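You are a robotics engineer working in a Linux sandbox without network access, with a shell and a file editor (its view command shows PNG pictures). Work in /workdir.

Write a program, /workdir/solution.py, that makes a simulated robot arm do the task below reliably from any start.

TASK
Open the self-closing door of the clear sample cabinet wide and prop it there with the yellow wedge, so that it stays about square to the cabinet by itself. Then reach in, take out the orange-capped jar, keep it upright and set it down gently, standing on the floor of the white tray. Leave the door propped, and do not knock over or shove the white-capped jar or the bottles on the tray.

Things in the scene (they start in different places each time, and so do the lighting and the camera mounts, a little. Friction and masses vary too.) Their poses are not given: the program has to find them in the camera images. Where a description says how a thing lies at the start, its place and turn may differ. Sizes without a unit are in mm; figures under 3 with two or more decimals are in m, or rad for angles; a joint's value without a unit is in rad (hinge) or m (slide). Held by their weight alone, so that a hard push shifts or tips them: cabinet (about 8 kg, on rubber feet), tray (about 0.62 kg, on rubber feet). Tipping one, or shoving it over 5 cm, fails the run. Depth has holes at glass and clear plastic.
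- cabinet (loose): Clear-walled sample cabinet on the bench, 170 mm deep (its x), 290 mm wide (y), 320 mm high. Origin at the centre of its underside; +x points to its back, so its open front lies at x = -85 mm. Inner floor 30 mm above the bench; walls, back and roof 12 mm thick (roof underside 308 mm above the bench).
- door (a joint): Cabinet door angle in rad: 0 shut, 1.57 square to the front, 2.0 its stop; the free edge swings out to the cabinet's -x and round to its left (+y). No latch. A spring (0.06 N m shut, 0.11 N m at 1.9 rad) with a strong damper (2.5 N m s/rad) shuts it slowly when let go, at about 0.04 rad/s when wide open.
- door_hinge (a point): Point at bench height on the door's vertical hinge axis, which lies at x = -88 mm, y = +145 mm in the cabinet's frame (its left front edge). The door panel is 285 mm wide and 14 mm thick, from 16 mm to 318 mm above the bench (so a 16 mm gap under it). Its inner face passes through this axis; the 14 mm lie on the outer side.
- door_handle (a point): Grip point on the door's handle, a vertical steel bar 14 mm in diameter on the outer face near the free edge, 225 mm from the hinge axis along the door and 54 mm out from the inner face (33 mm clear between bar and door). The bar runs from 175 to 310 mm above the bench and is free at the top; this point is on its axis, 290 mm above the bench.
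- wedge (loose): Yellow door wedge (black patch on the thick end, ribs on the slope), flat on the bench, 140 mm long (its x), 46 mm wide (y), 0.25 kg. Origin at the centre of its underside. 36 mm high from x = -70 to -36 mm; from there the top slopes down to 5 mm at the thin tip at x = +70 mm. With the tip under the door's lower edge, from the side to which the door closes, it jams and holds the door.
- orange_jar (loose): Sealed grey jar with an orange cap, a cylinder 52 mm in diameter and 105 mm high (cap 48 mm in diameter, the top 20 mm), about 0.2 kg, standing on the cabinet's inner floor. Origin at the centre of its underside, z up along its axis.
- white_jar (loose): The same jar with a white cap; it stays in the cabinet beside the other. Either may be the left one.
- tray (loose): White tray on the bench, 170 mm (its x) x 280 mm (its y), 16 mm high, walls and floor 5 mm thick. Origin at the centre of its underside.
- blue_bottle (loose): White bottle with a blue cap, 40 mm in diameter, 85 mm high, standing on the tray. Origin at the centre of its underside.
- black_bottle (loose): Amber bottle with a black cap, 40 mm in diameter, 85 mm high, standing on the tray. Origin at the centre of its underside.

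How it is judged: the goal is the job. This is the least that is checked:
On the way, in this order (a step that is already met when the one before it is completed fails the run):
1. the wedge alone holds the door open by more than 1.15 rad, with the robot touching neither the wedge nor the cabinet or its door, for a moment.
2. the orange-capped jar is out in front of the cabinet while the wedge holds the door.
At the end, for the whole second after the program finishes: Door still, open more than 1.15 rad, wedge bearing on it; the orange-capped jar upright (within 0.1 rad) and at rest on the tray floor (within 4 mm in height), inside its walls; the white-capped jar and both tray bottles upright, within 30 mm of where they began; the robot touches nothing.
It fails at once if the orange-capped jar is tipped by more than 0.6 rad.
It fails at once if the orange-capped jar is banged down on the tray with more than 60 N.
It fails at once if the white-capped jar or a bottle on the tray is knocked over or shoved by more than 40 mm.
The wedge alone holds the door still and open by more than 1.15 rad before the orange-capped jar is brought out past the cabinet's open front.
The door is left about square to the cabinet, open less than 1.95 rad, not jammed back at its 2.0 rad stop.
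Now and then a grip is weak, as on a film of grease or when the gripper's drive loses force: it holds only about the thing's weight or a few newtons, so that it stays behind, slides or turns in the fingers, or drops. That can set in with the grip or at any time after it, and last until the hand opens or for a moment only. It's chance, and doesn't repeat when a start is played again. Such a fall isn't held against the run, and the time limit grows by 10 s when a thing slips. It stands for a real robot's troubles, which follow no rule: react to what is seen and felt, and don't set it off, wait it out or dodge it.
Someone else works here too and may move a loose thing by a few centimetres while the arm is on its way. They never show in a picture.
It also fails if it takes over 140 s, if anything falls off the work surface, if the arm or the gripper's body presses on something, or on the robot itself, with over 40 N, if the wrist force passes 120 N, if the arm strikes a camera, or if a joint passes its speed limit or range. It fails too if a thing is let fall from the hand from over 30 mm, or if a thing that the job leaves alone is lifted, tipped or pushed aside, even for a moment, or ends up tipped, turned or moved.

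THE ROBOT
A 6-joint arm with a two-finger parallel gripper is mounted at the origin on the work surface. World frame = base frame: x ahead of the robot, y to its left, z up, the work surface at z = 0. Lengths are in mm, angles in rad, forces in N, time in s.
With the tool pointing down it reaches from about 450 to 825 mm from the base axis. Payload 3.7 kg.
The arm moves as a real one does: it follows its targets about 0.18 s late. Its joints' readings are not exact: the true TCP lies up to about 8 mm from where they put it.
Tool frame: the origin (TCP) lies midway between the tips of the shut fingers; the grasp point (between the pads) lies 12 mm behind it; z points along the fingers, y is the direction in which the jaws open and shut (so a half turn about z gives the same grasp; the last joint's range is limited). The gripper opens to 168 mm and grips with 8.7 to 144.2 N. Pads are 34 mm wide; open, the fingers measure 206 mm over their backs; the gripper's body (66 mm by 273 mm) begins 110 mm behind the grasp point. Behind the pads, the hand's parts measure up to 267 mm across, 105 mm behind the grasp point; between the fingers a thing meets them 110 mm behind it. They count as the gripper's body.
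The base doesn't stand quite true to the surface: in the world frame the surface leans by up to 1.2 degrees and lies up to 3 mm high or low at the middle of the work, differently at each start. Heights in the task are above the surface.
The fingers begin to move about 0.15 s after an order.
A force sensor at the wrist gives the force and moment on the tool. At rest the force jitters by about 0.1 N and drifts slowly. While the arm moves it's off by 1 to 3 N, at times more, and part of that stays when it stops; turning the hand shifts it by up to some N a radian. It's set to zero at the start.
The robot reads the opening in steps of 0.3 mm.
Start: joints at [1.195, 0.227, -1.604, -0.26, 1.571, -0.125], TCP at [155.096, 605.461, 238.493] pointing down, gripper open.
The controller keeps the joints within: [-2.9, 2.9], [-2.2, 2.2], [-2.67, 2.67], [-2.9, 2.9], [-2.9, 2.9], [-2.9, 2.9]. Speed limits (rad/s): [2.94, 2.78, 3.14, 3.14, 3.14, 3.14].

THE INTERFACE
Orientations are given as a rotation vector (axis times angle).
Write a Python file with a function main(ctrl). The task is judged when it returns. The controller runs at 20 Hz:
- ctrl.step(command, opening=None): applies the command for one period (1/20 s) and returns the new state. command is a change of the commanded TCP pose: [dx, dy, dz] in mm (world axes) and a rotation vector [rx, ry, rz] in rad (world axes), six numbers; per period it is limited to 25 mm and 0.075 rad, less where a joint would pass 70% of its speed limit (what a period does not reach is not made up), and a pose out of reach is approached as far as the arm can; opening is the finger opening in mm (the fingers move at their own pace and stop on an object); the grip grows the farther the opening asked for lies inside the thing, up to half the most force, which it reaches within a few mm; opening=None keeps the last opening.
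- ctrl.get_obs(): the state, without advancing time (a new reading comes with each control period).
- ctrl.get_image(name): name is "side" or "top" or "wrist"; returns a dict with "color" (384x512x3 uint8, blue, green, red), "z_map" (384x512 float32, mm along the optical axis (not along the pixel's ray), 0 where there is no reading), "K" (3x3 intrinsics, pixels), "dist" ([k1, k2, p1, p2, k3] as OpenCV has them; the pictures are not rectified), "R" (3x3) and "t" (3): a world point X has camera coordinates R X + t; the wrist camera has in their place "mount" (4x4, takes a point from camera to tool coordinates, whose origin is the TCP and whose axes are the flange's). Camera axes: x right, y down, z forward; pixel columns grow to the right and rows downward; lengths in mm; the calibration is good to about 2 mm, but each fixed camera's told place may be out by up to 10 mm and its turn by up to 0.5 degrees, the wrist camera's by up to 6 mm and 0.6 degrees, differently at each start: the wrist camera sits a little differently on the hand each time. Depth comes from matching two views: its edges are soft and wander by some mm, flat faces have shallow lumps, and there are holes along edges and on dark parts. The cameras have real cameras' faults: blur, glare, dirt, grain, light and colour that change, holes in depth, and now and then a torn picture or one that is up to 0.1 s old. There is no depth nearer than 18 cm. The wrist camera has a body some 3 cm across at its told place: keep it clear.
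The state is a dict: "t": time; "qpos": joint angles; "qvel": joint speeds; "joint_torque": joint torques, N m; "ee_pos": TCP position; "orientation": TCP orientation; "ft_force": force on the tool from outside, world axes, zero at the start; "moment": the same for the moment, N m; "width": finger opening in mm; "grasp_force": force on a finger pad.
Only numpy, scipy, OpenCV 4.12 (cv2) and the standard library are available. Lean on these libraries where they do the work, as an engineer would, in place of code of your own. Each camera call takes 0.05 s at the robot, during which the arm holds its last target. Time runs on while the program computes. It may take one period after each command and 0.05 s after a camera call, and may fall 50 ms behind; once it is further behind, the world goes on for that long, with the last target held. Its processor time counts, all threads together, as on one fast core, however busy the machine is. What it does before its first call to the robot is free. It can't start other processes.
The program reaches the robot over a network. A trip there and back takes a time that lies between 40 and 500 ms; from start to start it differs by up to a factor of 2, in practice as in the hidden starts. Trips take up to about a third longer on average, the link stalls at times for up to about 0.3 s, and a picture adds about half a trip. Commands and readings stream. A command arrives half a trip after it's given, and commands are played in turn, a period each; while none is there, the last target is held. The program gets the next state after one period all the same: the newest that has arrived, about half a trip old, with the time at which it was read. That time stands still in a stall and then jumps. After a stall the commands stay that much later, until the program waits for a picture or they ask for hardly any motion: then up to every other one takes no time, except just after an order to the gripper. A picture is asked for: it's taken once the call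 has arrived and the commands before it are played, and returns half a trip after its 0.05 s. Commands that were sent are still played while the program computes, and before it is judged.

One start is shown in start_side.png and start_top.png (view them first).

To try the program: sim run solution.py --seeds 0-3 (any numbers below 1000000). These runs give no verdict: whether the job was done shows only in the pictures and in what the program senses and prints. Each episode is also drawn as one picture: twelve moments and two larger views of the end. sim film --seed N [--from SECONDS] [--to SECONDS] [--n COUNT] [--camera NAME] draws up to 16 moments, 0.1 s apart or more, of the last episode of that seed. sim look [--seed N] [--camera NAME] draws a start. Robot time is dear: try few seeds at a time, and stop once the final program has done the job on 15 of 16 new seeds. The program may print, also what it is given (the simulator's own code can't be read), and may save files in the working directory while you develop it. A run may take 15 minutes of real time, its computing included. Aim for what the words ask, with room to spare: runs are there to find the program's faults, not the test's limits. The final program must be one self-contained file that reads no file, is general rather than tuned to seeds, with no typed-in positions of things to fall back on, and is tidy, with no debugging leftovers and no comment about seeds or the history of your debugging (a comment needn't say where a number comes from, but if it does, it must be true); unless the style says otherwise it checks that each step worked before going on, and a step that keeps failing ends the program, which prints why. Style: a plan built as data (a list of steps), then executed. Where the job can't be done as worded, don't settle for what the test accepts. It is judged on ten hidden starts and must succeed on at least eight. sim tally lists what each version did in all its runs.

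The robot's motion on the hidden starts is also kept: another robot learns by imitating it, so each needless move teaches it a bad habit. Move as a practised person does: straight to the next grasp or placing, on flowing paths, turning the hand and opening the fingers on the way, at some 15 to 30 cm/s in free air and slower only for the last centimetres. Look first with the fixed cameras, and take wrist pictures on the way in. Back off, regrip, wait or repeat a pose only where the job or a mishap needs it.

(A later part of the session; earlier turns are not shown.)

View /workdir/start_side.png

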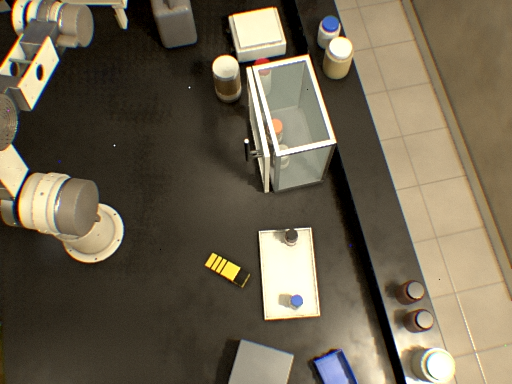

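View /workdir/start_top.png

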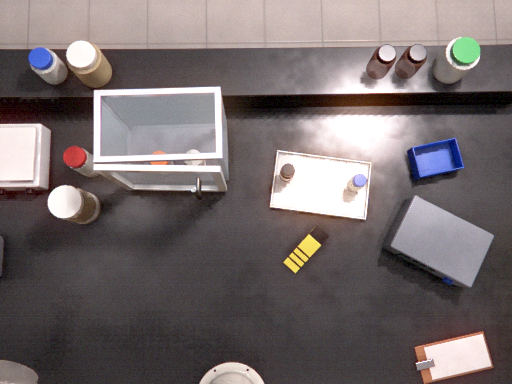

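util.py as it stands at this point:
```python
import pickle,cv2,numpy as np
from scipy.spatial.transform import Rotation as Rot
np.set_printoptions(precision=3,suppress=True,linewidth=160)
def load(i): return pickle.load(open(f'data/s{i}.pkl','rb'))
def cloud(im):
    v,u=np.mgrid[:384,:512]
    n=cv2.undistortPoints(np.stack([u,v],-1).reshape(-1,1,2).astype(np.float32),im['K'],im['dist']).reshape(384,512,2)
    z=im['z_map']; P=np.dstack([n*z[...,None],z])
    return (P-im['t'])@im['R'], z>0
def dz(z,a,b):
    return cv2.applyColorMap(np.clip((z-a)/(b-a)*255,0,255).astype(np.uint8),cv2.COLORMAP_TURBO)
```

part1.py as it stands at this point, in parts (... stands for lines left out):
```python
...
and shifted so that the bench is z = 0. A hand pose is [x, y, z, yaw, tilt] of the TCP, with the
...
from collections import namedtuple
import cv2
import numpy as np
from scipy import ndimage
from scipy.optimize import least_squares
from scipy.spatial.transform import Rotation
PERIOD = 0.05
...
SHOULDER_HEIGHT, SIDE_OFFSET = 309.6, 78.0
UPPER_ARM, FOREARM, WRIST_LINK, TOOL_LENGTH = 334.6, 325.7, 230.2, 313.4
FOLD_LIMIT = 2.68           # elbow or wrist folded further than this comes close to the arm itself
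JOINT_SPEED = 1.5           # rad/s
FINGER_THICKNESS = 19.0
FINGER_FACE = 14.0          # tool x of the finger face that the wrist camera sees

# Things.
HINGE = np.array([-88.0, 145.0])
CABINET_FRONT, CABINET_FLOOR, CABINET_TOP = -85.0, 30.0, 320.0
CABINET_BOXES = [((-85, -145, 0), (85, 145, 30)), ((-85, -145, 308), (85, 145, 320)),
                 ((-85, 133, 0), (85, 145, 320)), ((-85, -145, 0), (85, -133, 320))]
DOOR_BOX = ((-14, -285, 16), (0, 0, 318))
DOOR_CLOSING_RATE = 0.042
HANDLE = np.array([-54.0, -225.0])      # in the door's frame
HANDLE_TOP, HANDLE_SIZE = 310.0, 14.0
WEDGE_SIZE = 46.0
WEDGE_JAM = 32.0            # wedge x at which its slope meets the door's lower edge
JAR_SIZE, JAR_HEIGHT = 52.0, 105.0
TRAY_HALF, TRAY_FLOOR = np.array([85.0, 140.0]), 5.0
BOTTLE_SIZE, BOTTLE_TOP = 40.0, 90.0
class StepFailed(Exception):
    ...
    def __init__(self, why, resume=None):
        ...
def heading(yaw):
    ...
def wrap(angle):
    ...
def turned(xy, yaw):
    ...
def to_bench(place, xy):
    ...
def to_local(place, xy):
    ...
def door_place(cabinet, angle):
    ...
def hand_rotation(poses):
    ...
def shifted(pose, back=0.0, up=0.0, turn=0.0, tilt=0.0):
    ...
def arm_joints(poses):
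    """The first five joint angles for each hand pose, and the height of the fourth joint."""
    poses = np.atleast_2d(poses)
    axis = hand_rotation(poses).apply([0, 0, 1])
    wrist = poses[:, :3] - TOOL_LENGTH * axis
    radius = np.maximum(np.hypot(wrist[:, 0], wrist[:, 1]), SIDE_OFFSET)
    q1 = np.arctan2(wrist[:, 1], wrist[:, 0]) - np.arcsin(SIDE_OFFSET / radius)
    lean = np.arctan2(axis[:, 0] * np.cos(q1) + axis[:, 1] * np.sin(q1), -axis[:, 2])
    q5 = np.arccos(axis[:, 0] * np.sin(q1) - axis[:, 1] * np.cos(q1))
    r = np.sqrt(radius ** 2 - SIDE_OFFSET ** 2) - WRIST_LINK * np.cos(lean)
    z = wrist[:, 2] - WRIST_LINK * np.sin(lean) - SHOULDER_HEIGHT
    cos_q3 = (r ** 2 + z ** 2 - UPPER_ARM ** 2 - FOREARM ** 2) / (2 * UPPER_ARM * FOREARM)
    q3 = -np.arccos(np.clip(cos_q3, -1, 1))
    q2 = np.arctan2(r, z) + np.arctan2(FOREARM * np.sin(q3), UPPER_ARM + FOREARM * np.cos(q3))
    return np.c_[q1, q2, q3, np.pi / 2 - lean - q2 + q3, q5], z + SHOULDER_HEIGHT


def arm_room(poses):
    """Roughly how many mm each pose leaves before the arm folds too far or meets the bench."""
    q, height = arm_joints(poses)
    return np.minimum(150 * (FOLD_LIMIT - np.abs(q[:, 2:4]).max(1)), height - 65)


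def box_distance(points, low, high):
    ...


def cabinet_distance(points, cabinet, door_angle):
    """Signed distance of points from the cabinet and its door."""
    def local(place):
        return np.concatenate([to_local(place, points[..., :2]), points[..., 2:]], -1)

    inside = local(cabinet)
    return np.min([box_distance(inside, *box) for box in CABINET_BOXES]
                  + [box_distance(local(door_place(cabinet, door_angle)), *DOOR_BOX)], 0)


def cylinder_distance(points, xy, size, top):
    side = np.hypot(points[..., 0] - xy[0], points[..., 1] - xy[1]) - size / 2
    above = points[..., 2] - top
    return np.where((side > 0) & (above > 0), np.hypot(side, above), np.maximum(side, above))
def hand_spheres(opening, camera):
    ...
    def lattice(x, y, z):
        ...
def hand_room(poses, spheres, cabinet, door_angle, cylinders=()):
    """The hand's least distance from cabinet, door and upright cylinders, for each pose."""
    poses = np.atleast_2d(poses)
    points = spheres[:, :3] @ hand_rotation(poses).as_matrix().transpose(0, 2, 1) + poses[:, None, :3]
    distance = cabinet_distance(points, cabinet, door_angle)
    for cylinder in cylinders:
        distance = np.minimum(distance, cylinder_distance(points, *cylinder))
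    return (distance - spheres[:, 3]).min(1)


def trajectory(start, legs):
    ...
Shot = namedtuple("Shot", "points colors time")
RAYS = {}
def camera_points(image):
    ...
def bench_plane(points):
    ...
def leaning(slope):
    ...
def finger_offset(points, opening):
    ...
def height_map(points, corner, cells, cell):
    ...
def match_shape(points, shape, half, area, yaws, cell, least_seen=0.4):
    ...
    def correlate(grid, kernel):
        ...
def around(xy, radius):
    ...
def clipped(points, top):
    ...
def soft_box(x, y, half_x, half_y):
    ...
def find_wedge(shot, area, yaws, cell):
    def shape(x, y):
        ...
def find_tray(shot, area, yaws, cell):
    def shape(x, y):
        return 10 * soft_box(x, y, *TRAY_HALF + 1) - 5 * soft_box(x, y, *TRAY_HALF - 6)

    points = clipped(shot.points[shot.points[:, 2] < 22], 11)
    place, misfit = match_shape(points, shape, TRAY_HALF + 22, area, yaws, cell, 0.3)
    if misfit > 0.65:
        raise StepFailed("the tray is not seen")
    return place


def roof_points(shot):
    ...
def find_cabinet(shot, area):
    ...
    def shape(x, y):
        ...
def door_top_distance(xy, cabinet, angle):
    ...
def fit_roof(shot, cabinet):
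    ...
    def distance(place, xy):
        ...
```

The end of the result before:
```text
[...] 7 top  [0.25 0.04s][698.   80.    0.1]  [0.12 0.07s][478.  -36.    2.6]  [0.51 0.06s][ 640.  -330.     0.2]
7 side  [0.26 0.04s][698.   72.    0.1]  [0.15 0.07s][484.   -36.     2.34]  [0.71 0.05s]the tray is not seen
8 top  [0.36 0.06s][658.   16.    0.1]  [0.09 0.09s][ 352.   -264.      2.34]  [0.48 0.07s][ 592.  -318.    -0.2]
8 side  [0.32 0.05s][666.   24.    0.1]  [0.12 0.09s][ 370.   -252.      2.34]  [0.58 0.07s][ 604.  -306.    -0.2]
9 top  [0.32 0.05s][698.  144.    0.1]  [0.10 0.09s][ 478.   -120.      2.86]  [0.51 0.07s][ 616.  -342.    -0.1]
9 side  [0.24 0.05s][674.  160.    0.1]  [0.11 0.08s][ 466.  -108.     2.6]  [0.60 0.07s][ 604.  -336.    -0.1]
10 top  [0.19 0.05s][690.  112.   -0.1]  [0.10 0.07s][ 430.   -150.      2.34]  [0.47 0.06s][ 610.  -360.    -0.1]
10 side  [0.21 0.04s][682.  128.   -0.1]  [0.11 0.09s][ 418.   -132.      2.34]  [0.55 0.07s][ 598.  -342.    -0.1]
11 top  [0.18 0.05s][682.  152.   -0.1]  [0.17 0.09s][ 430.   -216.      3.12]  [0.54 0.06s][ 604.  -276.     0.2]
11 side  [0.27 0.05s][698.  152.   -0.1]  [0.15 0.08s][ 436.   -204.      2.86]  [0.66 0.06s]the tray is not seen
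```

```bash
cd /workdir; python3 - <<'E'
s=open('part1.py').read()
s=s.replace('''DOOR_BOX = ((-14, -285, 16), (0, 0, 318))
''','''DOOR_BOXES = [((-14, -285, 16), (0, 0, 318)), ((-61, -232, 175), (-14, -218, 310))]
DOOR_WIDTH = 285.0
''')
s=s.replace('''    inside = local(cabinet)
    return np.min([box_distance(inside, *box) for box in CABINET_BOXES]
                  + [box_distance(local(door_place(cabinet, door_angle)), *DOOR_BOX)], 0)
''','''    by_cabinet, by_door = local(cabinet), local(door_place(cabinet, door_angle))
    return np.min([box_distance(by_cabinet, *box) for box in CABINET_BOXES]
                  + [box_distance(by_door, *box) for box in DOOR_BOXES], 0)
''')
s=s.replace("and the height of the fourth joint.","and where joints four and five are.")
s=s.replace("    return np.c_[q1, q2, q3, np.pi / 2 - lean - q2 + q3, q5], z + SHOULDER_HEIGHT","""    link = WRIST_LINK * np.c_[np.cos(lean) * np.cos(q1), np.cos(lean) * np.sin(q1), np.sin(lean)]
    return np.c_[q1, q2, q3, np.pi / 2 - lean - q2 + q3, q5], wrist - link, wrist""")
s=s.replace("""    q, height = arm_joints(poses)
    return np.minimum(150 * (FOLD_LIMIT - np.abs(q[:, 2:4]).max(1)), height - 65)""","""    q, fourth, _ = arm_joints(poses)
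    return np.minimum(150 * (FOLD_LIMIT - np.abs(q[:, 2:4]).max(1)), fourth[:, 2] - 65)""")
s=s.replace("""    distance = cabinet_distance(points, cabinet, door_angle)
    for cylinder in cylinders:
        distance = np.minimum(distance, cylinder_distance(points, *cylinder))
    return (distance - spheres[:, 3]).min(1)""","""    _, fourth, fifth = arm_joints(poses)
    points = np.concatenate([points, np.linspace(fourth, fifth, 7, axis=1)], 1)
    distance = cabinet_distance(points, cabinet, door_angle)
    for cylinder in cylinders:
        distance = np.minimum(distance, cylinder_distance(points, *cylinder))
    return (distance - np.r_[spheres[:, 3], 65, [37] * 6]).min(1)""")
s=s.replace("The hand's least distance from cabinet, door and upright cylinders, for each pose.","Least distance of hand and wrist link from cabinet, door and cylinders, for each pose.")
s=s.replace("misfit > 0.65","misfit > 0.75")
open('part1.py','w').write(s)
E
cat > part2.py <<'E'


def find_door(shot, cabinet, angles):
    """The door angle, among those given, whose line best covers the door's top edge."""
    xy = roof_points(shot)[:, :2]
    xy = xy[np.abs(np.linalg.norm(xy - to_bench(cabinet, HINGE), axis=1) - 160) < 125]
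    xy = xy[to_local(cabinet, xy)[:, 0] < CABINET_FRONT - 1]
    xy = xy[::1 + len(xy) // 2000]
    support = [np.maximum(1 - (door_top_distance(xy, cabinet, angle) / 11) ** 2, 0).sum()
               for angle in angles]
    if max(support) < 40:
        raise StepFailed("the door is not seen")
    return angles[np.argmax(support)]


def fit_opening(shot, cabinet, door_angle):
    """The cabinet's place refined on its floor and front edges, seen through the open door."""
    points = shot.points[(shot.points[:, 2] > 8) & (shot.points[:, 2] < 290)][::3]
    x, y = to_local(cabinet, points[:, :2]).T
    points = points[(np.abs(x - CABINET_FRONT) < 30) & (np.abs(y) < 165)]
    on_floor = np.abs(points[:, 2] - CABINET_FLOOR) < 5
    points = points[~on_floor & (np.abs(cabinet_distance(points, cabinet, door_angle)) < 12)]
    if len(points) < 100:
        return cabinet
    points = points[::1 + len(points) // 600]

    def residuals(place):
        return np.r_[cabinet_distance(points, place, door_angle), (place - cabinet) * [0.5, 0.5, 150]]

    return least_squares(residuals, cabinet, loss="soft_l1", f_scale=1.5,
                         x_scale=[1, 1, 0.01], xtol=1e-4).x


Cap = namedtuple("Cap", "xy top orange")


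def find_caps(shot, centre, radius, low, high, size, cell=2.0):
    """Round, level tops of about this size between two heights, nearest to `centre` first."""
    z = shot.points[:, 2]
    near = (z > low) & (z < high) & (np.abs(shot.points[:, :2] - centre).max(1) < radius)
    points, colors = shot.points[near], shot.colors[near].astype(float)
    corner, cells = centre - radius, np.full(2, int(2 * radius / cell) + 2)
    seen = ndimage.binary_closing(height_map(points, corner, cells, cell)[1])
    labels, count = ndimage.label(ndimage.binary_opening(seen, np.ones((2, 2))))
    blob = labels[tuple(np.round((points[:, :2] - corner) / cell).astype(int).T)]
    caps = []
    for label in range(1, count + 1):
        member = blob == label
        if member.sum() < 12:
            continue
        top = np.percentile(points[member, 2], 70)
        member &= np.abs(points[:, 2] - top) < 2 * cell
        middle = np.median(points[member, :2], 0)
        member &= np.linalg.norm(points[:, :2] - middle, axis=1) < 0.8 * size
        if member.sum() < 12:
            continue
        xy, spread = cv2.minEnclosingCircle(points[member, :2].astype(np.float32))
        if 0.3 * size < spread < 0.7 * size:
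            blue, _, red = np.median(colors[member], 0)
            caps.append(Cap(np.array(xy), top, (red - blue) / (red + blue + 1)))
    return sorted(caps, key=lambda cap: np.linalg.norm(cap.xy - centre))


def orange_map(image, to_world, cabinet, grid):
    """How orange a fixed camera sees each point of a grid at the height of the jars' caps."""
    flat = np.c_[to_bench(cabinet, grid.reshape(-1, 2)), np.full(grid.size // 2, CABINET_FLOOR + JAR_HEIGHT)]
    pixels = cv2.projectPoints(to_world(flat), cv2.Rodrigues(image["R"])[0], image["t"],
                               image["K"], image["dist"])[0]
    color = cv2.remap(image["color"], pixels.reshape(grid.shape).astype(np.float32), None, cv2.INTER_LINEAR)
    redness = cv2.cvtColor(color, cv2.COLOR_BGR2YCrCb)[..., 1].astype(np.float32)
    return redness - np.median(redness)


# ---------------------------------------------------------------- robot

FAST, CARRY, NEAR, TOUCH = 280.0, 200.0, 90.0, 12.0     # mm/s
FORCE_LIMIT = 45.0


class Robot:
    """Moves the hand, works the gripper and takes pictures, all in the bench frame."""

    def __init__(self, ctrl):
        self.ctrl = ctrl
        self.obs = ctrl.get_obs()
        self.sent = self.obs["ee_pos"], Rotation.from_rotvec(self.obs["orientation"])
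        self.opening = self.obs["width"]
        self.lean, self.floor = Rotation.identity(), 0.0
        self.camera = None          # the wrist camera's told place in the tool frame
        self.camera_error = None
        self.way_out = []           # legs that free the hand from what it last let go of

    @property
    def time(self):
        return self.obs["t"]

    @property
    def pose(self):
        position, rotation = self.sent
        yaw, pitch, _ = (self.lean.inv() * rotation).as_euler("ZYX")
        return np.r_[self.lean.inv().apply(position - [0, 0, self.floor]), yaw, -pitch]

    def step(self, pose=None):
        command = np.zeros(6)
        if pose is not None:
            position = self.lean.apply(pose[:3]) + [0, 0, self.floor]
            rotation = self.lean * hand_rotation(pose)
            command = np.r_[position - self.sent[0], (rotation * self.sent[1].inv()).as_rotvec()]
            self.sent = position, rotation
        self.obs = self.ctrl.step(command, self.opening)

    def hold(self, seconds):
        for _ in range(round(seconds / PERIOD)):
            self.step()

    def move(self, legs, opening=None, holding=None, until=None):
        """Follow the way out, then the legs; the fingers go to `opening` once they are free.

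        Fails if the hand runs into something or the grip on the thing `holding` is lost.
        Stops early, and returns True, as soon as `until()` is true.
        """
        way_out, self.way_out = self.way_out, []
        poses = trajectory(self.pose, way_out + list(legs))
        free = np.linalg.norm(poses[:, :3] - way_out[-1][0][:3], axis=1).argmin() if way_out else 0
        width, force, loose = self.obs["width"], np.linalg.norm(self.obs["ft_force"]), 0
        for index, pose in enumerate(poses):
            if opening is not None and index >= free:
                self.opening = opening
            self.step(pose)
            if np.linalg.norm(self.obs["ft_force"]) > force + FORCE_LIMIT:
                self.move([(poses[max(index - 14, 0)], NEAR)])
                raise StepFailed("the hand ran into something")
            if holding:
                lost = self.obs["grasp_force"] < 0.5 or abs(self.obs["width"] - width) > 5
                loose = loose + 1 if lost else 0
                if loose >= 2:
                    raise StepFailed(f"the {holding} slipped from the fingers")
            if until and until():
                return True
        return False

    def set_fingers(self, opening):
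        self.opening = opening
        self.step()

    def await_grip(self, size, name):
        """Wait until the closing fingers bear on a thing of about this size."""
        deadline = self.time + 1.3
        while self.time < deadline:
            if self.obs["grasp_force"] > 2 and abs(self.obs["width"] - size) < 5:
                return self.hold(PERIOD)
            self.step()
        raise StepFailed(f"the fingers closed without finding the {name}")

    def release(self, opening, way_out):
        self.set_fingers(opening)
        self.hold(0.2)
        self.way_out = way_out

    def picture(self, camera):
        image = self.ctrl.get_image(camera)
        self.obs = self.ctrl.get_obs()
        return image

    def overview(self, image):
        """A fixed camera's points, levelled on the bench as that camera sees it."""
        points, colors = camera_points(image)
        points = (points - image["t"]) @ image["R"]
        plane = bench_plane(points)
        points = leaning(plane).inv().apply(points - [0, 0, plane[2]])
        return Shot(points, colors, self.time), plane

    def look(self, settle=0.2):
        """The wrist camera's points without the fingers; also renews the bench's height."""
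        self.hold(settle)
        image = self.picture("wrist")
        points, colors = camera_points(image)
        points = points @ image["mount"][:3, :3].T + image["mount"][:3, 3]
        self.camera = image["mount"][:3, 3]
        if self.camera_error is None:
            self.camera_error = finger_offset(points, self.obs["width"])
        points -= self.camera_error
        gap = np.abs(points[:, 1]) - self.obs["width"] / 2
        other = ~((np.abs(points[:, 0]) < 26) & (gap > -3) & (gap < 28) & (points[:, 2] < 5))
        rotation = Rotation.from_rotvec(self.obs["orientation"])
        if np.linalg.norm(self.obs["ee_pos"] - self.sent[0]) > 8:
            self.sent = self.obs["ee_pos"], rotation
        origin = self.lean.inv().apply(self.obs["ee_pos"] - [0, 0, self.floor])
        points = points[other] @ (self.lean.inv() * rotation).as_matrix().T + origin
        rise = bench_plane(points) @ np.r_[origin[:2], 1]
        self.floor += rise
        return Shot(points - [0, 0, rise], colors[other], self.time)


# ---------------------------------------------------------------- the job

WORK_AREA = ((250, -650), (850, 550))       # the bench in front of the robot and in its reach
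DOOR_WIDE, DOOR_PROPPED = 1.86, 1.73
DOOR_LEAST = 1.3            # narrower than this, the hand has no room to push the wedge in
HANDLE_OPENING, WEDGE_OPENING, JAR_OPENING = 28.0, 66.0, 62.0
HANDLE_SQUEEZE, WEDGE_SQUEEZE, JAR_SQUEEZE = 1.0, 1.5, 1.0
WEDGE_GRIP_X, WEDGE_GRIP_Z = -44.0, 19.0
JAR_GRIP_Z, JAR_GRIP_DEPTH, JAR_LIFT = 76.0, 7.0, 15.0
SAFE_ROOM = 18.0


class Job:
    """What is known about the scene, and the actions that the plan is made of."""

    def __init__(self, ctrl):
        self.robot = Robot(ctrl)
        self.cabinet = self.wedge = self.tray = None
        self.cabinet_from_above = None
        self.top_error = np.zeros(2)    # from the top camera's x, y to the hand's
        self.door_seen = None           # angle, time, closing rate
        self.bottles, self.white_jar = [], None
        self.jar = None                 # x, y, z of the orange-capped jar's underside
        self.jar_in_hand = None         # the same in the tool frame
        self.bench = None               # a top shot, to find free bench in

    # -- the scene

    def door(self, ahead=0.0):
        angle, time, rate = self.door_seen
        return max(angle - rate * (self.robot.time + ahead - time), 0.0)

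    def from_above(self):
        """A top shot, shifted to agree with the wrist camera."""
        shot, _ = self.robot.overview(self.robot.picture("top"))
        return shot._replace(points=shot.points + np.r_[self.top_error, 0])

    def measure_door(self, shot, low, high):
        return find_door(shot, fit_roof(shot, self.cabinet), np.arange(max(low, 0), high, 0.008))

    def measure_tray(self, shot, radius, cell):
        tray = find_tray(shot, around(self.tray, radius), self.tray[2] + np.arange(-0.2, 0.21, 0.05), cell)
        caps = find_caps(shot, tray[:2], 170, BOTTLE_TOP - 22, BOTTLE_TOP + 9, BOTTLE_SIZE - 4, 0.7 * cell)
        bottles = [cap.xy for cap in caps if (np.abs(to_local(tray, cap.xy)) < TRAY_HALF).all()]
        if len(bottles) < 2:
            raise StepFailed("the bottles on the tray are not seen")
        self.tray, self.bottles = tray, bottles

    def room(self, poses, opening, door=None, load=()):
        """How far each pose keeps the hand and arm from harm."""
        camera = self.robot.camera if self.robot.camera is not None else [0, 0, -TOOL_LENGTH]
        cylinders = [(xy, BOTTLE_SIZE, BOTTLE_TOP) for xy in self.bottles]
        if self.white_jar is not None:
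            cylinders.append((self.white_jar, JAR_SIZE, CABINET_FLOOR + JAR_HEIGHT))
        return hand_room(poses, np.vstack([hand_spheres(opening, camera), *load]), self.cabinet,
                         self.door() if door is None else door, cylinders)

    def route(self, goal, opening, speed=FAST, load=(), rises=(0, 50, 110, 200)):
        """The shortest clear way from where the hand gets free to the goal: straight, or bent once."""
        start = self.robot.way_out[-1][0] if self.robot.way_out else self.robot.pose
        door = self.door(1.0)

        def margin(poses):
            return np.minimum(self.room(poses, opening, door, load), arm_room(poses) + SAFE_ROOM - 5)

        needed = min(SAFE_ROOM, margin([start, goal]).min() - 2)
        offsets = [(x, y, z, 0, 0) for x in (-100, -50, 0, 50) for y in (-150, -100, -50, 0, 50) for z in rises]
        bends = [np.r_[start[:3] + along * (goal - start)[:3], start[3:] + turn * (goal - start)[3:]] + offset
                 for along, turn in ((0.5, 0.5), (0.25, 0.2), (0.75, 0.8)) for offset in offsets]
        bends.sort(key=lambda bend: np.linalg.norm((bend - start)[:3]) + np.linalg.norm((goal - bend)[:3]))
        for bend in bends:
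            path = np.vstack([np.linspace(start, bend, 9)[1:], np.linspace(bend, goal, 9)[1:-1]])
            if margin(path[3::4]).min() >= needed and margin(path).min() >= needed:
                return [(bend, speed), (goal, speed)]
        raise StepFailed("no clear way for the hand was found")

    def home_in(self, viewpoint, measure, opening, within):
        """Go to viewpoint() and measure() from there; follow up if the thing is not where expected."""
        for _ in range(3):
            pose = viewpoint()
            self.robot.move(self.route(pose, opening), opening)
            measure()
            if np.linalg.norm((viewpoint() - pose)[:3]) < within:
                return
        raise StepFailed("the thing to be grasped does not stay put in the pictures")

    # -- looking first

    def survey(self):
        robot = self.robot
        images = [robot.picture(camera) for camera in ("top", "side")]
        views = [robot.overview(image) for image in images]
        slope = np.mean([plane[:2] for _, plane in views], 0)
        robot.lean, robot.floor = leaning(slope), -slope @ np.mean(WORK_AREA, 0)
        self.bench = top = views[0][0]
        self.cabinet = self.cabinet_from_above = fit_roof(top, find_cabinet(top, WORK_AREA))
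        self.door_seen = find_door(top, self.cabinet, np.arange(0, 2.0, 0.01)), robot.time, DOOR_CLOSING_RATE / 2
        self.wedge = find_wedge(top, WORK_AREA, np.arange(0, 2 * np.pi, 0.26), 7)
        self.wedge = find_wedge(top, around(self.wedge, 12), self.wedge[2] + np.arange(-0.2, 0.21, 0.05), 4)
        self.tray = find_tray(top, WORK_AREA, np.arange(-0.6, 0.61, 0.15), 8)
        self.measure_tray(top, 16, 5)

        grid = np.stack(np.meshgrid(np.arange(-65, 51, 4.0), np.arange(-112, 113, 4.0), indexing="ij"), -1)
        redness = 0
        for image, (_, plane) in zip(images, views):
            redness += orange_map(image, lambda p: leaning(plane).apply(p) + [0, 0, plane[2]], self.cabinet, grid)
        spot = np.unravel_index(ndimage.gaussian_filter(redness, 3.5).argmax(), redness.shape)
        self.jar = np.r_[to_bench(self.cabinet, grid[spot]), CABINET_FLOOR]

    # -- the door

    def handle_pose(self, angle, z=HANDLE_TOP - 30):
        """Fingers on the bar from above, one of them between the bar and the door."""
        door = door_place(self.cabinet, angle)
        return np.r_[to_bench(door, HANDLE), z, door[2] + np.pi / 2, 0]

    def measure_handle(self):
        """Place door and cabinet by the wrist camera: the bar fixes where, the top edge which way."""
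        shot = self.robot.look()
        bars = find_caps(shot, self.handle_pose(self.door())[:2], 70, HANDLE_TOP - 9, HANDLE_TOP + 4,
                         HANDLE_SIZE, 1.0)
        if not bars:
            raise StepFailed("the handle is not seen")
        bar = bars[0].xy
        yaws = self.cabinet[2] - self.door() + np.arange(-0.3, 0.3, 0.004)
        edge = roof_points(shot)[::5, :2] - bar
        support = [np.maximum(1 - ((turned(edge, -yaw)[:, 0] + HANDLE[0] + 7) / 9) ** 2, 0).sum()
                   for yaw in yaws]
        if max(support) < 100:
            raise StepFailed("the door's top edge is not seen beside the handle")
        yaw = yaws[np.argmax(support)]
        cabinet = np.r_[bar - turned(HANDLE, yaw) - turned(HINGE, self.cabinet[2]), self.cabinet[2]]
        self.shift_scene(cabinet[:2] - self.cabinet[:2])
        self.door_seen = cabinet[2] - yaw, shot.time, self.door_seen[2]

    def shift_scene(self, shift):
        self.top_error = self.top_error + shift
        self.cabinet, self.wedge, self.tray, self.jar = (
            thing + np.r_[shift, 0] for thing in (self.cabinet, self.wedge, self.tray, self.jar))
        self.bottles = [xy + shift for xy in self.bottles]

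    def grip_handle(self):
        robot = self.robot
        self.home_in(lambda: self.handle_pose(self.door(2.0), CABINET_TOP + 30), self.measure_handle,
                     HANDLE_OPENING, 45)
        angle, _, rate = self.door_seen
        if angle > 0.02:
            angle = self.door(0.8)
        pose = self.handle_pose(angle)
        robot.move([(self.handle_pose(angle, CABINET_TOP + 10), NEAR), (pose, NEAR)])
        robot.set_fingers(HANDLE_SIZE - HANDLE_SQUEEZE)
        self.door_seen = angle, robot.time, 0.0
        robot.await_grip(HANDLE_SIZE, "handle")

    def let_go_of_handle(self):
        pose = self.robot.pose
        self.robot.release(HANDLE_OPENING, [(np.r_[pose[:2], CABINET_TOP + 25, pose[3:]], CARRY)])

    def swing_door(self):
        angles = np.linspace(self.door_seen[0], DOOR_WIDE, 25)[1:]
        self.robot.move([(self.handle_pose(angle), 170) for angle in angles], holding="handle")
        self.let_go_of_handle()
        self.door_seen = DOOR_WIDE, self.robot.time, DOOR_CLOSING_RATE
        shot = self.from_above()
        if self.measure_door(shot, 0, 2.05) < DOOR_WIDE - 0.2:
            raise StepFailed("the door did not come open with the hand")
        self.spot_wedge(shot)

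    def recover_door(self):
        """Free the hand and see how far the door is open now."""
        if self.robot.pose[2] < CABINET_TOP:
            self.let_go_of_handle()
        shot = self.from_above()
        self.door_seen = self.measure_door(shot, 0, 2.05), shot.time, DOOR_CLOSING_RATE

    # -- the wedge

    def spot_wedge(self, shot):
        """Renew the wedge's place from above, unless the arm hides it."""
        try:
            self.wedge = find_wedge(shot, around(self.wedge, 70), self.wedge[2] + np.arange(-0.6, 0.61, 0.15), 5)
        except StepFailed:
            pass

    def wedge_pose(self, wedge, tilt=0.0):
        """The hand on the wedge's thick end, camera on the side away from the tip."""
        return np.r_[to_bench(wedge, [WEDGE_GRIP_X, 0]), WEDGE_GRIP_Z, wrap(wedge[2] + np.pi), tilt]

    def measure_wedge(self):
        shot = self.robot.look()
        rough = find_wedge(shot, around(self.wedge, 80), self.wedge[2] + np.arange(-0.75, 0.76, 0.15), 5)
        self.wedge = find_wedge(shot, around(rough, 8), rough[2] + np.arange(-0.1, 0.11, 0.025), 1.5)

    def take_wedge(self, tilt):
        def viewpoint():
            return shifted(self.wedge_pose(self.wedge, tilt), back=50 * np.tan(tilt), up=50)

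        self.home_in(viewpoint, self.measure_wedge, WEDGE_OPENING, 55)
        pose = self.wedge_pose(self.wedge, tilt)
        above = shifted(pose, back=28 * np.tan(tilt), up=28)
        if self.room([above, pose], WEDGE_OPENING).min() < 5:
            raise StepFailed("the hand has no room at the wedge", "clear wedge")
        self.robot.move([(above, NEAR), (pose, NEAR)])
        self.robot.set_fingers(WEDGE_SIZE - WEDGE_SQUEEZE)

    def let_go_of_wedge(self):
        pose = self.robot.pose
        rise = max(58 - pose[2], 0)
        self.robot.release(WEDGE_OPENING, [(shifted(pose, back=rise * np.tan(pose[4]), up=rise), CARRY)])

    def wedge_is_handy(self, wedge, margin):
        """Whether the door can swing past the wedge and the hand can then come straight down on it."""
        outline = to_bench(wedge, [(x, y) for x in np.linspace(-70, 35, 6) for y in (-23, 23)])
        in_sweep = np.linalg.norm(outline - to_bench(self.cabinet, HINGE), axis=1).min() < DOOR_WIDTH + margin
        if in_sweep and to_local(door_place(self.cabinet, self.door()), wedge[:2])[0] < 0:
            return False
        pose = self.wedge_pose(wedge)
        poses = [pose, shifted(pose, up=50)]
        return arm_room(pose)[0] > 5 and self.room(poses, WEDGE_OPENING, DOOR_WIDE).min() > margin + 4

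    def free_tilt(self, wedge):
        """The least tilt with which the hand keeps clear of the cabinet and the handle at the wedge."""
        for tilt in np.arange(0, 0.71, 0.1):
            pose = self.wedge_pose(wedge, tilt)
            poses = [pose, shifted(pose, back=50 * np.tan(tilt), up=50)]
            if self.room(poses, WEDGE_OPENING).min() > 25:
                return tilt
        raise StepFailed("the hand cannot get at the wedge")

    def clear_wedge(self):
        """Shift the wedge to the nearest handy bit of empty bench, if it lies in the way."""
        if self.wedge_is_handy(self.wedge, 5):
            return
        tilt = self.free_tilt(self.wedge)
        self.take_wedge(tilt)
        self.robot.await_grip(WEDGE_SIZE, "wedge")
        things = self.bench.points[(self.bench.points[:, 2] > 45) & (self.bench.points[:, 2] < 300), :2][::5]
        shifts = [(x, y, 0) for x in range(-120, 41, 20) for y in range(-200, 1, 20)]
        for shift in sorted(shifts, key=np.linalg.norm):
            wedge = self.wedge + shift
            outline = to_bench(wedge, [(x, y) for x in (-70, 0, 70) for y in (-40, 40)])
            pose = self.wedge_pose(wedge, tilt)
            if ((np.abs(to_local(self.tray, outline)) > TRAY_HALF + 15).any(1).all()
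                    and (np.abs(to_local(wedge, things)) > [95, 65]).any(1).all()
                    and arm_room(pose)[0] > 5 and self.wedge_is_handy(wedge, 25)
                    and self.room(np.linspace(self.robot.pose, pose, 4), WEDGE_SIZE).min() > 10):
                break
        else:
            raise StepFailed("there is no free place to shift the wedge to")
        self.wedge = wedge
        self.robot.move([(shifted(self.robot.pose, up=8), NEAR), (shifted(pose, up=8), CARRY),
                         (shifted(pose, up=1), NEAR / 2)], holding="wedge")
        self.let_go_of_wedge()

    def wedge_depth(self):
        """How far the wedge's tip reaches past the door's inner face, or -inf if it is not at the door."""
        x, y = to_local(door_place(self.cabinet, self.door()), to_bench(self.wedge, [70, 0]))
        return -x if -DOOR_WIDTH - 20 < y < 0 else -np.inf

    def grip_wedge(self):
        if self.door(6.0) < DOOR_LEAST and self.wedge_depth() < 0:
            raise StepFailed("the door has shut too far to be wedged", "clear wedge")
        self.take_wedge(0.0)
        shot = self.from_above()
        angle = self.measure_door(shot, self.door() - 0.4, self.door() + 0.4)
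        self.door_seen = angle, shot.time, DOOR_CLOSING_RATE
        self.robot.await_grip(WEDGE_SIZE, "wedge")

    def propping_place(self, angle, along, short=0.0):
        """The wedge jammed under the door at this angle and distance from the hinge, or short of it."""
        door = door_place(self.cabinet, angle)
        return np.r_[to_bench(door, [WEDGE_JAM + short, -along]), door[2] + np.pi]

    def wedge_door(self):
        """Bring the wedge's tip under the door and push on until the door stands square."""
        robot = self.robot
        met = min(self.door(3.0), DOOR_PROPPED)
        short = 70 - WEDGE_JAM + 22
        for along in (200, 190, 180, 170, 160):
            slide = [self.propping_place(min(self.door(2.2), DOOR_PROPPED + 0.1), along, short)]
            slide += [self.propping_place(angle, along) for angle in np.linspace(met, DOOR_PROPPED, 4)]
            poses = [shifted(self.wedge_pose(place), up=1.5) for place in slide]
            if arm_room(poses).min() > 8:
                break
        legs = [(pose, 60) for pose in poses[2:]]
        if self.wedge_depth() < -15:
            load = [[-114, y, 12, 5] for y in (-23, 23)] + [[26, y, 10, 10] for y in (-16, 16)]
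            robot.way_out = [(shifted(robot.pose, up=24), NEAR)]
            legs = (self.route(shifted(poses[0], up=18), WEDGE_SIZE, CARRY, load, rises=[0])
                    + [(shifted(poses[0], back=8), NEAR), (poses[1], NEAR)] + legs)
        self.wedge = slide[-1]
        robot.move(legs, holding="wedge")
        self.let_go_of_wedge()
        self.door_seen = DOOR_PROPPED, robot.time, 0.0

    def recover_wedge(self):
        """Let go, lift the hand out of the top camera's view of the wedge, and find wedge and door."""
        if self.robot.pose[2] < 100:
            self.let_go_of_wedge()
            self.robot.move([])
        shot = self.from_above()
        self.door_seen = self.measure_door(shot, 0, 2.05), shot.time, DOOR_CLOSING_RATE
        for view in (self.robot.look(0.0), shot):
            try:
                self.wedge = find_wedge(view, around(self.robot.pose, 300), np.arange(0, 2 * np.pi, 0.26), 6)
                return
            except StepFailed as failure:
                last = failure
        raise last

    # -- the jar

    def jar_pose(self, jar, yaw, tilt):
        """The hand round the jar's upper body, its fingertips just past the jar's axis."""
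        reach = JAR_GRIP_DEPTH * np.r_[np.sin(tilt) * heading(yaw), -np.cos(tilt)]
        return np.r_[jar + [0, 0, JAR_GRIP_Z] + reach, yaw, tilt]

    def way_from_cabinet(self, yaw, tilt):
        """Poses that lift the jar and draw it out, turning the hand so that the arm need not fold."""
        jar = self.jar + [0, 0, JAR_LIFT]
        depth = to_local(self.cabinet, jar[:2])[0] - (CABINET_FRONT - 44)
        if depth <= 0 or self.jar[2] < CABINET_FLOOR / 2:
            return [self.jar_pose(jar, yaw, tilt)]
        back = -depth / np.cos(yaw - self.cabinet[2]) * np.r_[heading(yaw), 0]
        last = max(yaw + 0.25, self.cabinet[2] + 0.3)
        turn = np.clip((self.cabinet[2] + 0.2 - yaw) / 2, 0, 0.15)
        return [self.jar_pose(jar, yaw, tilt), self.jar_pose(jar + back / 2, yaw + turn, tilt),
                self.jar_pose(jar + back, last, tilt)]

    def best_jar_grasp(self):
        """The yaw and tilt that leave most room to the walls, the door, the other jar and the arm."""
        inside = self.jar[2] > CABINET_FLOOR / 2
        tilts = np.arange(0.65, 0.96, 0.05) if inside else np.arange(0.2, 0.81, 0.15)
        grasps = [(self.cabinet[2] + yaw, tilt) for yaw in np.arange(-0.3, 0.46, 0.025) for tilt in tilts]
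        poses = np.array([self.jar_pose(self.jar, *grasp) for grasp in grasps])
        ways = np.array([self.way_from_cabinet(*grasp) for grasp in grasps])
        arm = arm_room(ways.reshape(-1, 5)).reshape(len(grasps), -1).min(1)
        arm = np.minimum(arm, arm_room(poses))
        room = np.full(len(grasps), -np.inf)
        if arm.max() < 0:
            raise StepFailed("the jar is out of the arm's reach")
        room[arm >= 0] = np.minimum(self.room(poses[arm >= 0], JAR_OPENING), 25)
        best = np.argmax(room + 0.05 * np.minimum(arm, 30))
        return grasps[best], room[best]

    def check_propped(self, shot):
        angle = self.measure_door(shot, 0, 2.05)
        if angle < self.door_seen[0] - 0.1:
            self.door_seen = angle, shot.time, DOOR_CLOSING_RATE
            raise StepFailed("the wedge does not hold the door", "grip wedge")
        self.door_seen = angle, shot.time, 0.0

    def measure_jars(self):
        self.check_propped(self.from_above())
        shot = self.robot.look(0.0)
        self.cabinet = fit_opening(shot, self.cabinet, self.door())
        caps = find_caps(shot, self.jar[:2], 170, JAR_HEIGHT - 6, CABINET_FLOOR + JAR_HEIGHT + 8, JAR_SIZE - 2)
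        caps.sort(key=lambda cap: -cap.orange)
        if not caps or (len(caps) < 2 and self.white_jar is None):
            raise StepFailed("the jars are not seen")
        if len(caps) > 1:
            if caps[0].orange - caps[1].orange < 0.03:
                caps.sort(key=lambda cap: np.linalg.norm(cap.xy - self.jar[:2]))
            self.white_jar = caps[1].xy
        elif np.linalg.norm(caps[0].xy - self.white_jar) < JAR_SIZE / 2:
            raise StepFailed("the orange-capped jar is not seen standing")
        self.jar = np.r_[caps[0].xy, caps[0].top - JAR_HEIGHT]

    def grip_jar(self):
        robot = self.robot

        def viewpoint():
            side = np.interp(to_local(self.cabinet, self.jar[:2])[1], [-50, 35], [-0.05, 0.33])
            return shifted(self.jar_pose(self.jar, self.cabinet[2] + side, 0.62), back=75, up=20)

        self.home_in(viewpoint, self.measure_jars, JAR_OPENING, 55)
        grasp, room = self.best_jar_grasp()
        if room < 0:
            raise StepFailed("the hand has no room at the jar")
        pose = self.jar_pose(self.jar, *grasp)
        robot.move([(shifted(pose, back=52, up=12), NEAR), (shifted(pose, back=20, up=4), NEAR), (pose, 50)])
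        robot.set_fingers(JAR_SIZE - JAR_SQUEEZE)
        shot = self.from_above()
        self.check_propped(shot)
        self.measure_tray(shot, 60, 5)
        robot.await_grip(JAR_SIZE, "jar")

    def measure_held_jar(self, shot):
        """Check that the cap is where the fingers took it, and return the height of the jar's underside."""
        pose = self.robot.pose
        top = pose[2] + JAR_GRIP_DEPTH * np.cos(pose[4]) + JAR_HEIGHT - JAR_GRIP_Z
        caps = find_caps(shot, pose[:2], 50, top - 25, top + 10, JAR_SIZE - 2)
        if not caps or caps[0].top < top - 7:
            raise StepFailed("the jar has slid in the fingers")
        return caps[0].top - JAR_HEIGHT

    def tray_spot(self):
        """The place on the tray's floor farthest from the bottles, entered from the robot's side."""
        bottles = to_local(self.tray, self.bottles)
        across = np.arange(-95.0, 96.0, 3.0)
        return to_bench(self.tray, [-10, across[np.abs(across[:, None] - bottles[:, 1]).min(1).argmax()]])

    def carry_jar(self):
        """Lift the jar, draw it out and carry it low, round the bottles, to the tray's front edge."""
        robot = self.robot
        tilt = robot.pose[4]
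        way = self.way_from_cabinet(*robot.pose[3:])
        robot.move([(way[0], 60)], holding="jar")
        self.measure_held_jar(robot.look(0.15))
        legs = [(pose, speed) for pose, speed in zip(way[1:], (NEAR, 140))]
        front = self.tray_spot() - 85 * heading(self.tray[2])
        goal = self.jar_pose(np.r_[front, 30], max(self.tray[2], 0.05), tilt)
        corners = [to_bench(self.cabinet, [CABINET_FRONT - 46, -150])]
        corners += [xy - 85 * heading(self.tray[2]) for xy in self.bottles]
        here = way[-1]
        for corner in sorted(corners, key=lambda xy: -xy[1]):
            share = (corner[1] - here[1]) / (goal[1] - here[1])
            passing = here + share * (goal - here)
            if 0 < share < 1 and passing[0] > corner[0]:
                here = np.r_[corner, passing[2:]]
                legs.append((here, CARRY))
        robot.move(legs + [(goal, CARRY)], holding="jar")

    def set_jar_down(self):
        robot = self.robot
        shot = robot.look()
        underside = self.measure_held_jar(shot)
        self.measure_tray(shot, 60, 3)
        spot = self.tray_spot()
        floor = shot.points[(np.abs(to_local(self.tray, shot.points[:, :2])) < TRAY_HALF - 15).all(1), 2]
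        floor = floor[np.abs(floor - TRAY_FLOOR) < 9]
        drop = underside - (np.median(floor) if len(floor) > 200 else TRAY_FLOOR)
        start = robot.pose
        over = self.jar_pose(np.r_[spot, 0], *start[3:])
        over[2] = start[2]
        entry = np.r_[over[:2] - 55 * heading(self.tray[2]), over[2:]]
        down = shifted(over, up=-drop)
        self.jar = np.r_[spot, TRAY_FLOOR]
        robot.move([(entry, NEAR), (shifted(over, back=8, up=-3), 130), (shifted(down, up=5), NEAR),
                    (shifted(down, up=-1.5), TOUCH)], holding="jar")
        self.let_go_of_jar()

    def let_go_of_jar(self):
        pose = self.robot.pose
        self.robot.release(JAR_OPENING + 4, [(shifted(pose, back=22, up=16), NEAR),
                                             (shifted(pose, back=55, up=60, tilt=-0.1), CARRY)])

    def recover_jar(self):
        """Lower the hand to where the jar would stand, let go and draw back for a new look."""
        robot = self.robot
        if robot.opening < JAR_SIZE:
            self.jar[:2] = robot.pose[:2]
            self.let_go_of_jar()

    def confirm(self):
        """From the retreat pose: the jar stands on the tray's floor and the door is still propped."""
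        self.robot.move([])
        self.check_propped(self.from_above())
        caps = find_caps(self.robot.look(0.0), self.jar[:2], 60, JAR_HEIGHT - 6, JAR_HEIGHT + 25, JAR_SIZE - 2)
        if not caps or abs(caps[0].top - JAR_HEIGHT - TRAY_FLOOR) > 7:
            raise StepFailed("the jar is not seen standing on the tray")


# Each action checks its own result and raises StepFailed if it did not work. The executor then
# runs the step's recovery and goes on from the step named by `resume`.
Step = namedtuple("Step", "name action recovery resume")
PLAN = [
    Step("survey", Job.survey, None, "survey"),
    Step("clear wedge", Job.clear_wedge, Job.recover_wedge, "clear wedge"),
    Step("grip handle", Job.grip_handle, Job.recover_door, "grip handle"),
    Step("swing door", Job.swing_door, Job.recover_door, "grip handle"),
    Step("grip wedge", Job.grip_wedge, Job.recover_wedge, "grip wedge"),
    Step("wedge door", Job.wedge_door, Job.recover_wedge, "grip wedge"),
    Step("grip jar", Job.grip_jar, Job.recover_jar, "grip jar"),
    Step("carry jar", Job.carry_jar, Job.recover_jar, "grip jar"),
    Step("set jar down", Job.set_jar_down, Job.recover_jar, "grip jar"),
    Step("confirm", Job.confirm, None, "confirm"),
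]
ATTEMPTS = 4


def main(ctrl):
    cv2.setNumThreads(1)
    job = Job(ctrl)
    names = [step.name for step in PLAN]
    failures = dict.fromkeys(names, 0)
    index = 0
    while index < len(PLAN):
        step = PLAN[index]
        try:
            step.action(job)
            index += 1
        except StepFailed as failure:
            print(f"{job.robot.time:.1f} s, {step.name}: {failure}")
            failures[step.name] += 1
            if failures[step.name] >= ATTEMPTS:
                print(f"Giving up: '{step.name}' failed {ATTEMPTS} times.")
                return
            index = names.index(failure.resume or step.resume)
            try:
                if step.recovery:
                    step.recovery(job)
            except StepFailed as mishap:
                print(f"{job.robot.time:.1f} s, recovering: {mishap}")
    print(f"Done after {job.robot.time:.1f} s.")
E
cat part1.py part2.py > solution.py
cat > devtail.py <<'E'

# ---- development recorder
import pickle as _pk, os as _os, time as _tm
np.set_printoptions(precision=2,suppress=True,linewidth=200)
_main=main
class _Rec:
    def __init__(s,c):
        s.c=c; i=0
        while _os.path.exists(f'rec/r{i}.pkl'): i+=1
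        s.f=open(f'rec/r{i}.pkl','wb'); s.t=open(f'rec/r{i}.txt','w'); print('rec',i); s.name=''
        s.put('obs',c.get_obs())
    def put(s,*a): _pk.dump(a,s.f); s.f.flush()
    def say(s,*a): print(*a,file=s.t,flush=True)
    def get_obs(s): return s.c.get_obs()
    def step(s,cmd,op=None):
        o=s.c.step(cmd,op); s.put('step',s.name,np.array(cmd),op,o); return o
    def get_image(s,n):
        im=s.c.get_image(n); s.put('image',s.name,n,im,s.c.get_obs()); return im
def main(ctrl):
    rec=_Rec(ctrl)
    def wrapit(name,f):
        def g(job):
            rec.name=name; c=_tm.process_time()
            try: f(job)
            except StepFailed as e: rec.say('   FAIL',e); raise
            finally:
                r=job.robot
                rec.say('%.1f %s cpu %.2f'%(r.time,name,_tm.process_time()-c),'cab',job.cabinet,'door',np.array(job.door_seen),'wedge',job.wedge,'jar',job.jar,'w',job.white_jar,'floor %.1f'%r.floor,'pose',r.pose,'gf %.1f w %.1f'%(r.obs['grasp_force'],r.obs['width']), r.camera_error if name=='grip handle' else '')
        return g
    for i,s in enumerate(PLAN): PLAN[i]=s._replace(action=wrapit(s.name,s.action),recovery=s.recovery and wrapit('recover '+s.name,s.recovery))
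    ob=Job.best_jar_grasp
    def bj(j):
        r=ob(j); rec.say('   grasp',np.array(r[0]),'room %.1f'%r[1],'jar',to_local(j.cabinet,j.jar[:2]),'white',to_local(j.cabinet,j.white_jar)); return r
    Job.best_jar_grasp=bj
    _main(rec)
E
mkdir -p rec; cat > run.sh <<'E'
#!/bin/bash
cd /workdir; cat solution.py devtail.py > dev.py; n=$(ls rec/*.txt 2>/dev/null| wc -l)
sim run dev.py --seeds $1 | grep -v drawn
m=$(ls rec/*.txt | wc -l); if [ -z "$2" ]; then for i in $(seq $n $((m-1))); do echo "== r$i"; cat rec/r$i.txt; done; fi
E
chmod +x run.sh
cat > t2.py <<'E'
# offline: survey + planning on the saved starts, with a stand-in controller
import solution as S, numpy as np, time, pickle
from util import load
from solution import *
cv2.setNumThreads(1)
class C:
    def __init__(s,d): s.d=d
    def get_obs(s): return s.d['obs']
    def get_image(s,n): return s.d[n]
for i in range(12):
    j=Job(C(load(i)));t=time.process_time()
    try: j.survey()
    except StepFailed as e: print(i,e);continue
    j.robot.camera=np.array([86.4,19.6,-221])
    print(i,'%.2f'%(time.process_time()-t),j.cabinet,'%.2f'%j.door(),j.wedge,j.tray,to_local(j.tray,j.bottles).ravel().round(),to_local(j.cabinet,j.jar[:2]),j.wedge_is_handy(j.wedge,5))
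    l=to_local(j.cabinet,j.jar[:2]);l=np.array([-25,35 if l[1]>0 else -52]);j.jar[:2]=to_bench(j.cabinet,l);j.white_jar=to_bench(j.cabinet,[-30,-17-l[1]]);j.door_seen=(1.72,0,0)
    t=time.process_time();g,r=j.best_jar_grasp();print('     ',np.array(g)-[j.cabinet[2],0],'%.1f %.2fs'%(r,time.process_time()-t),j.room(j.way_from_cabinet(*g),52),arm_joints(j.way_from_cabinet(*g))[0][:,2:].ravel().round(2))
E
OMP_NUM_THREADS=1 python3 t2.py
```

```text
0 0.82 [692.078  51.485  -0.118] 0.01 [ 498.   -157.      3.48] [ 604.  -347.    -0.2] [-28. -82. -13. 107.] [-33. -44.] True
      [-0.225  0.75 ] 6.0 0.08s [10.892 15.154 60.399] [-2.15 -2.2   1.35 -2.32 -2.41  1.47 -2.51 -2.59  1.84]
1 0.71 [694.412  94.24    0.003] 0.05 [ 432.   -219.      3.07] [ 633.   -227.     -0.05] [-16. -83. -50.  83.] [-21. -60.] True
      [-0.15  0.8 ] 9.3 0.11s [10.852 19.538 60.498] [-2.12 -2.33  1.47 -2.29 -2.52  1.62 -2.48 -2.63  1.95]
2 0.66 [708.825 169.804  -0.094] 0.03 [ 474.   -121.      3.54] [ 633.   -278.     -0.05] [  3. -78.  42.  87.] [-29. -60.] True
      [-0.15  0.8 ] 9.3 0.07s [10.852 19.538 60.498] [-2.03 -2.17  1.26 -2.2  -2.38  1.37 -2.37 -2.61  1.67]
3 0.61 [691.182 122.123  -0.049] 0.02 [ 429.  -129.     2.7] [ 617. -251.    0.] [-25. -77.  33.  82.] [-37.  32.] True
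      [0.325 0.8  ] 3.2 0.08s [ 3.157  3.903 18.296] [-2.1  -2.29  1.74 -2.27 -2.47  1.76 -2.47 -2.51  2.04]
4 0.67 [677.672 194.58   -0.111] 0.08 [534.   -97.     3.53] [ 617.  -299.     0.1] [ 38. -80.   2.  95.] [-21. -56.] True
      [-0.225  0.8  ] 7.8 0.08s [12.817 15.356 65.589] [-2.09 -2.14  1.13 -2.25 -2.36  1.22 -2.41 -2.68  1.58]
5 0.56 [676.623 103.521   0.028] 0.05 [ 400.   -188.      2.23] [ 601.  -294.    -0.2] [  9.  89.  44. -93.] [-17. -48.] True
      [-0.225  0.75 ] 6.0 0.07s [10.892 15.154 60.399] [-2.18 -2.26  1.42 -2.35 -2.46  1.55 -2.54 -2.58  1.93]
6 0.57 [692.447 195.297  -0.064] 0.00 [ 436.   -107.      3.64] [ 641.  -299.    -0.1] [-38. -80.  -2.  94.] [-17. -60.] True
      [-0.15  0.8 ] 9.3 0.10s [10.852 19.538 60.498] [-2.06 -2.2   1.25 -2.23 -2.41  1.36 -2.39 -2.64  1.66]
7 0.55 [698.746  79.893   0.084] 0.02 [478.  -30.    2.5] [ 641.   -331.      0.15] [-33.  92. -35. -92.] [-21.  28.] False
      [0.3 0.9] 5.5 0.11s [ 5.534 11.477 30.699] [-2.08 -2.43  1.96 -2.25 -2.59  2.01 -2.46 -2.45  2.3 ]
8 0.70 [655.598  13.079   0.092] 0.06 [ 351.   -261.      2.39] [ 593.   -318.     -0.15] [-24.  81.  36. -78.] [-17.  32.] True
      [0.3 0.9] 5.5 0.08s [ 5.534 11.477 30.699] [-2.25 -2.52  2.1  -2.41 -2.66  2.16 -2.65 -2.28  2.41]
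9 0.65 [690.536 144.693   0.068] 0.00 [ 481.   -119.      2.75] [ 617.  -347.    -0.1] [ 26. -70.  36. 102.] [-41.  48.] True
      [0.3 0.9] 5.5 0.08s [ 5.534 11.477 30.699] [-2.05 -2.46  1.83 -2.22 -2.63  1.87 -2.42 -2.63  2.19]
10 0.56 [684.691 112.113  -0.091] 0.00 [ 432.   -153.      2.29] [ 609.  -358.    -0.1] [-20.  85.  34. -90.] [-29. -36.] True
      [-0.25  0.75] 6.0 0.08s [10.884 13.808 59.621] [-2.15 -2.16  1.26 -2.31 -2.37  1.37 -2.49 -2.62  1.76]
11 0.57 [680.108 151.266  -0.115] 0.00 [ 428.   -212.      2.97] [ 606.   -275.      0.15] [  4.  82. -30. -82.] [-25.  24.] True
      [0.325 0.8  ] 3.2 0.08s [ 3.157  3.903 18.296] [-2.09 -2.31  1.62 -2.26 -2.48  1.63 -2.45 -2.62  1.91]
```

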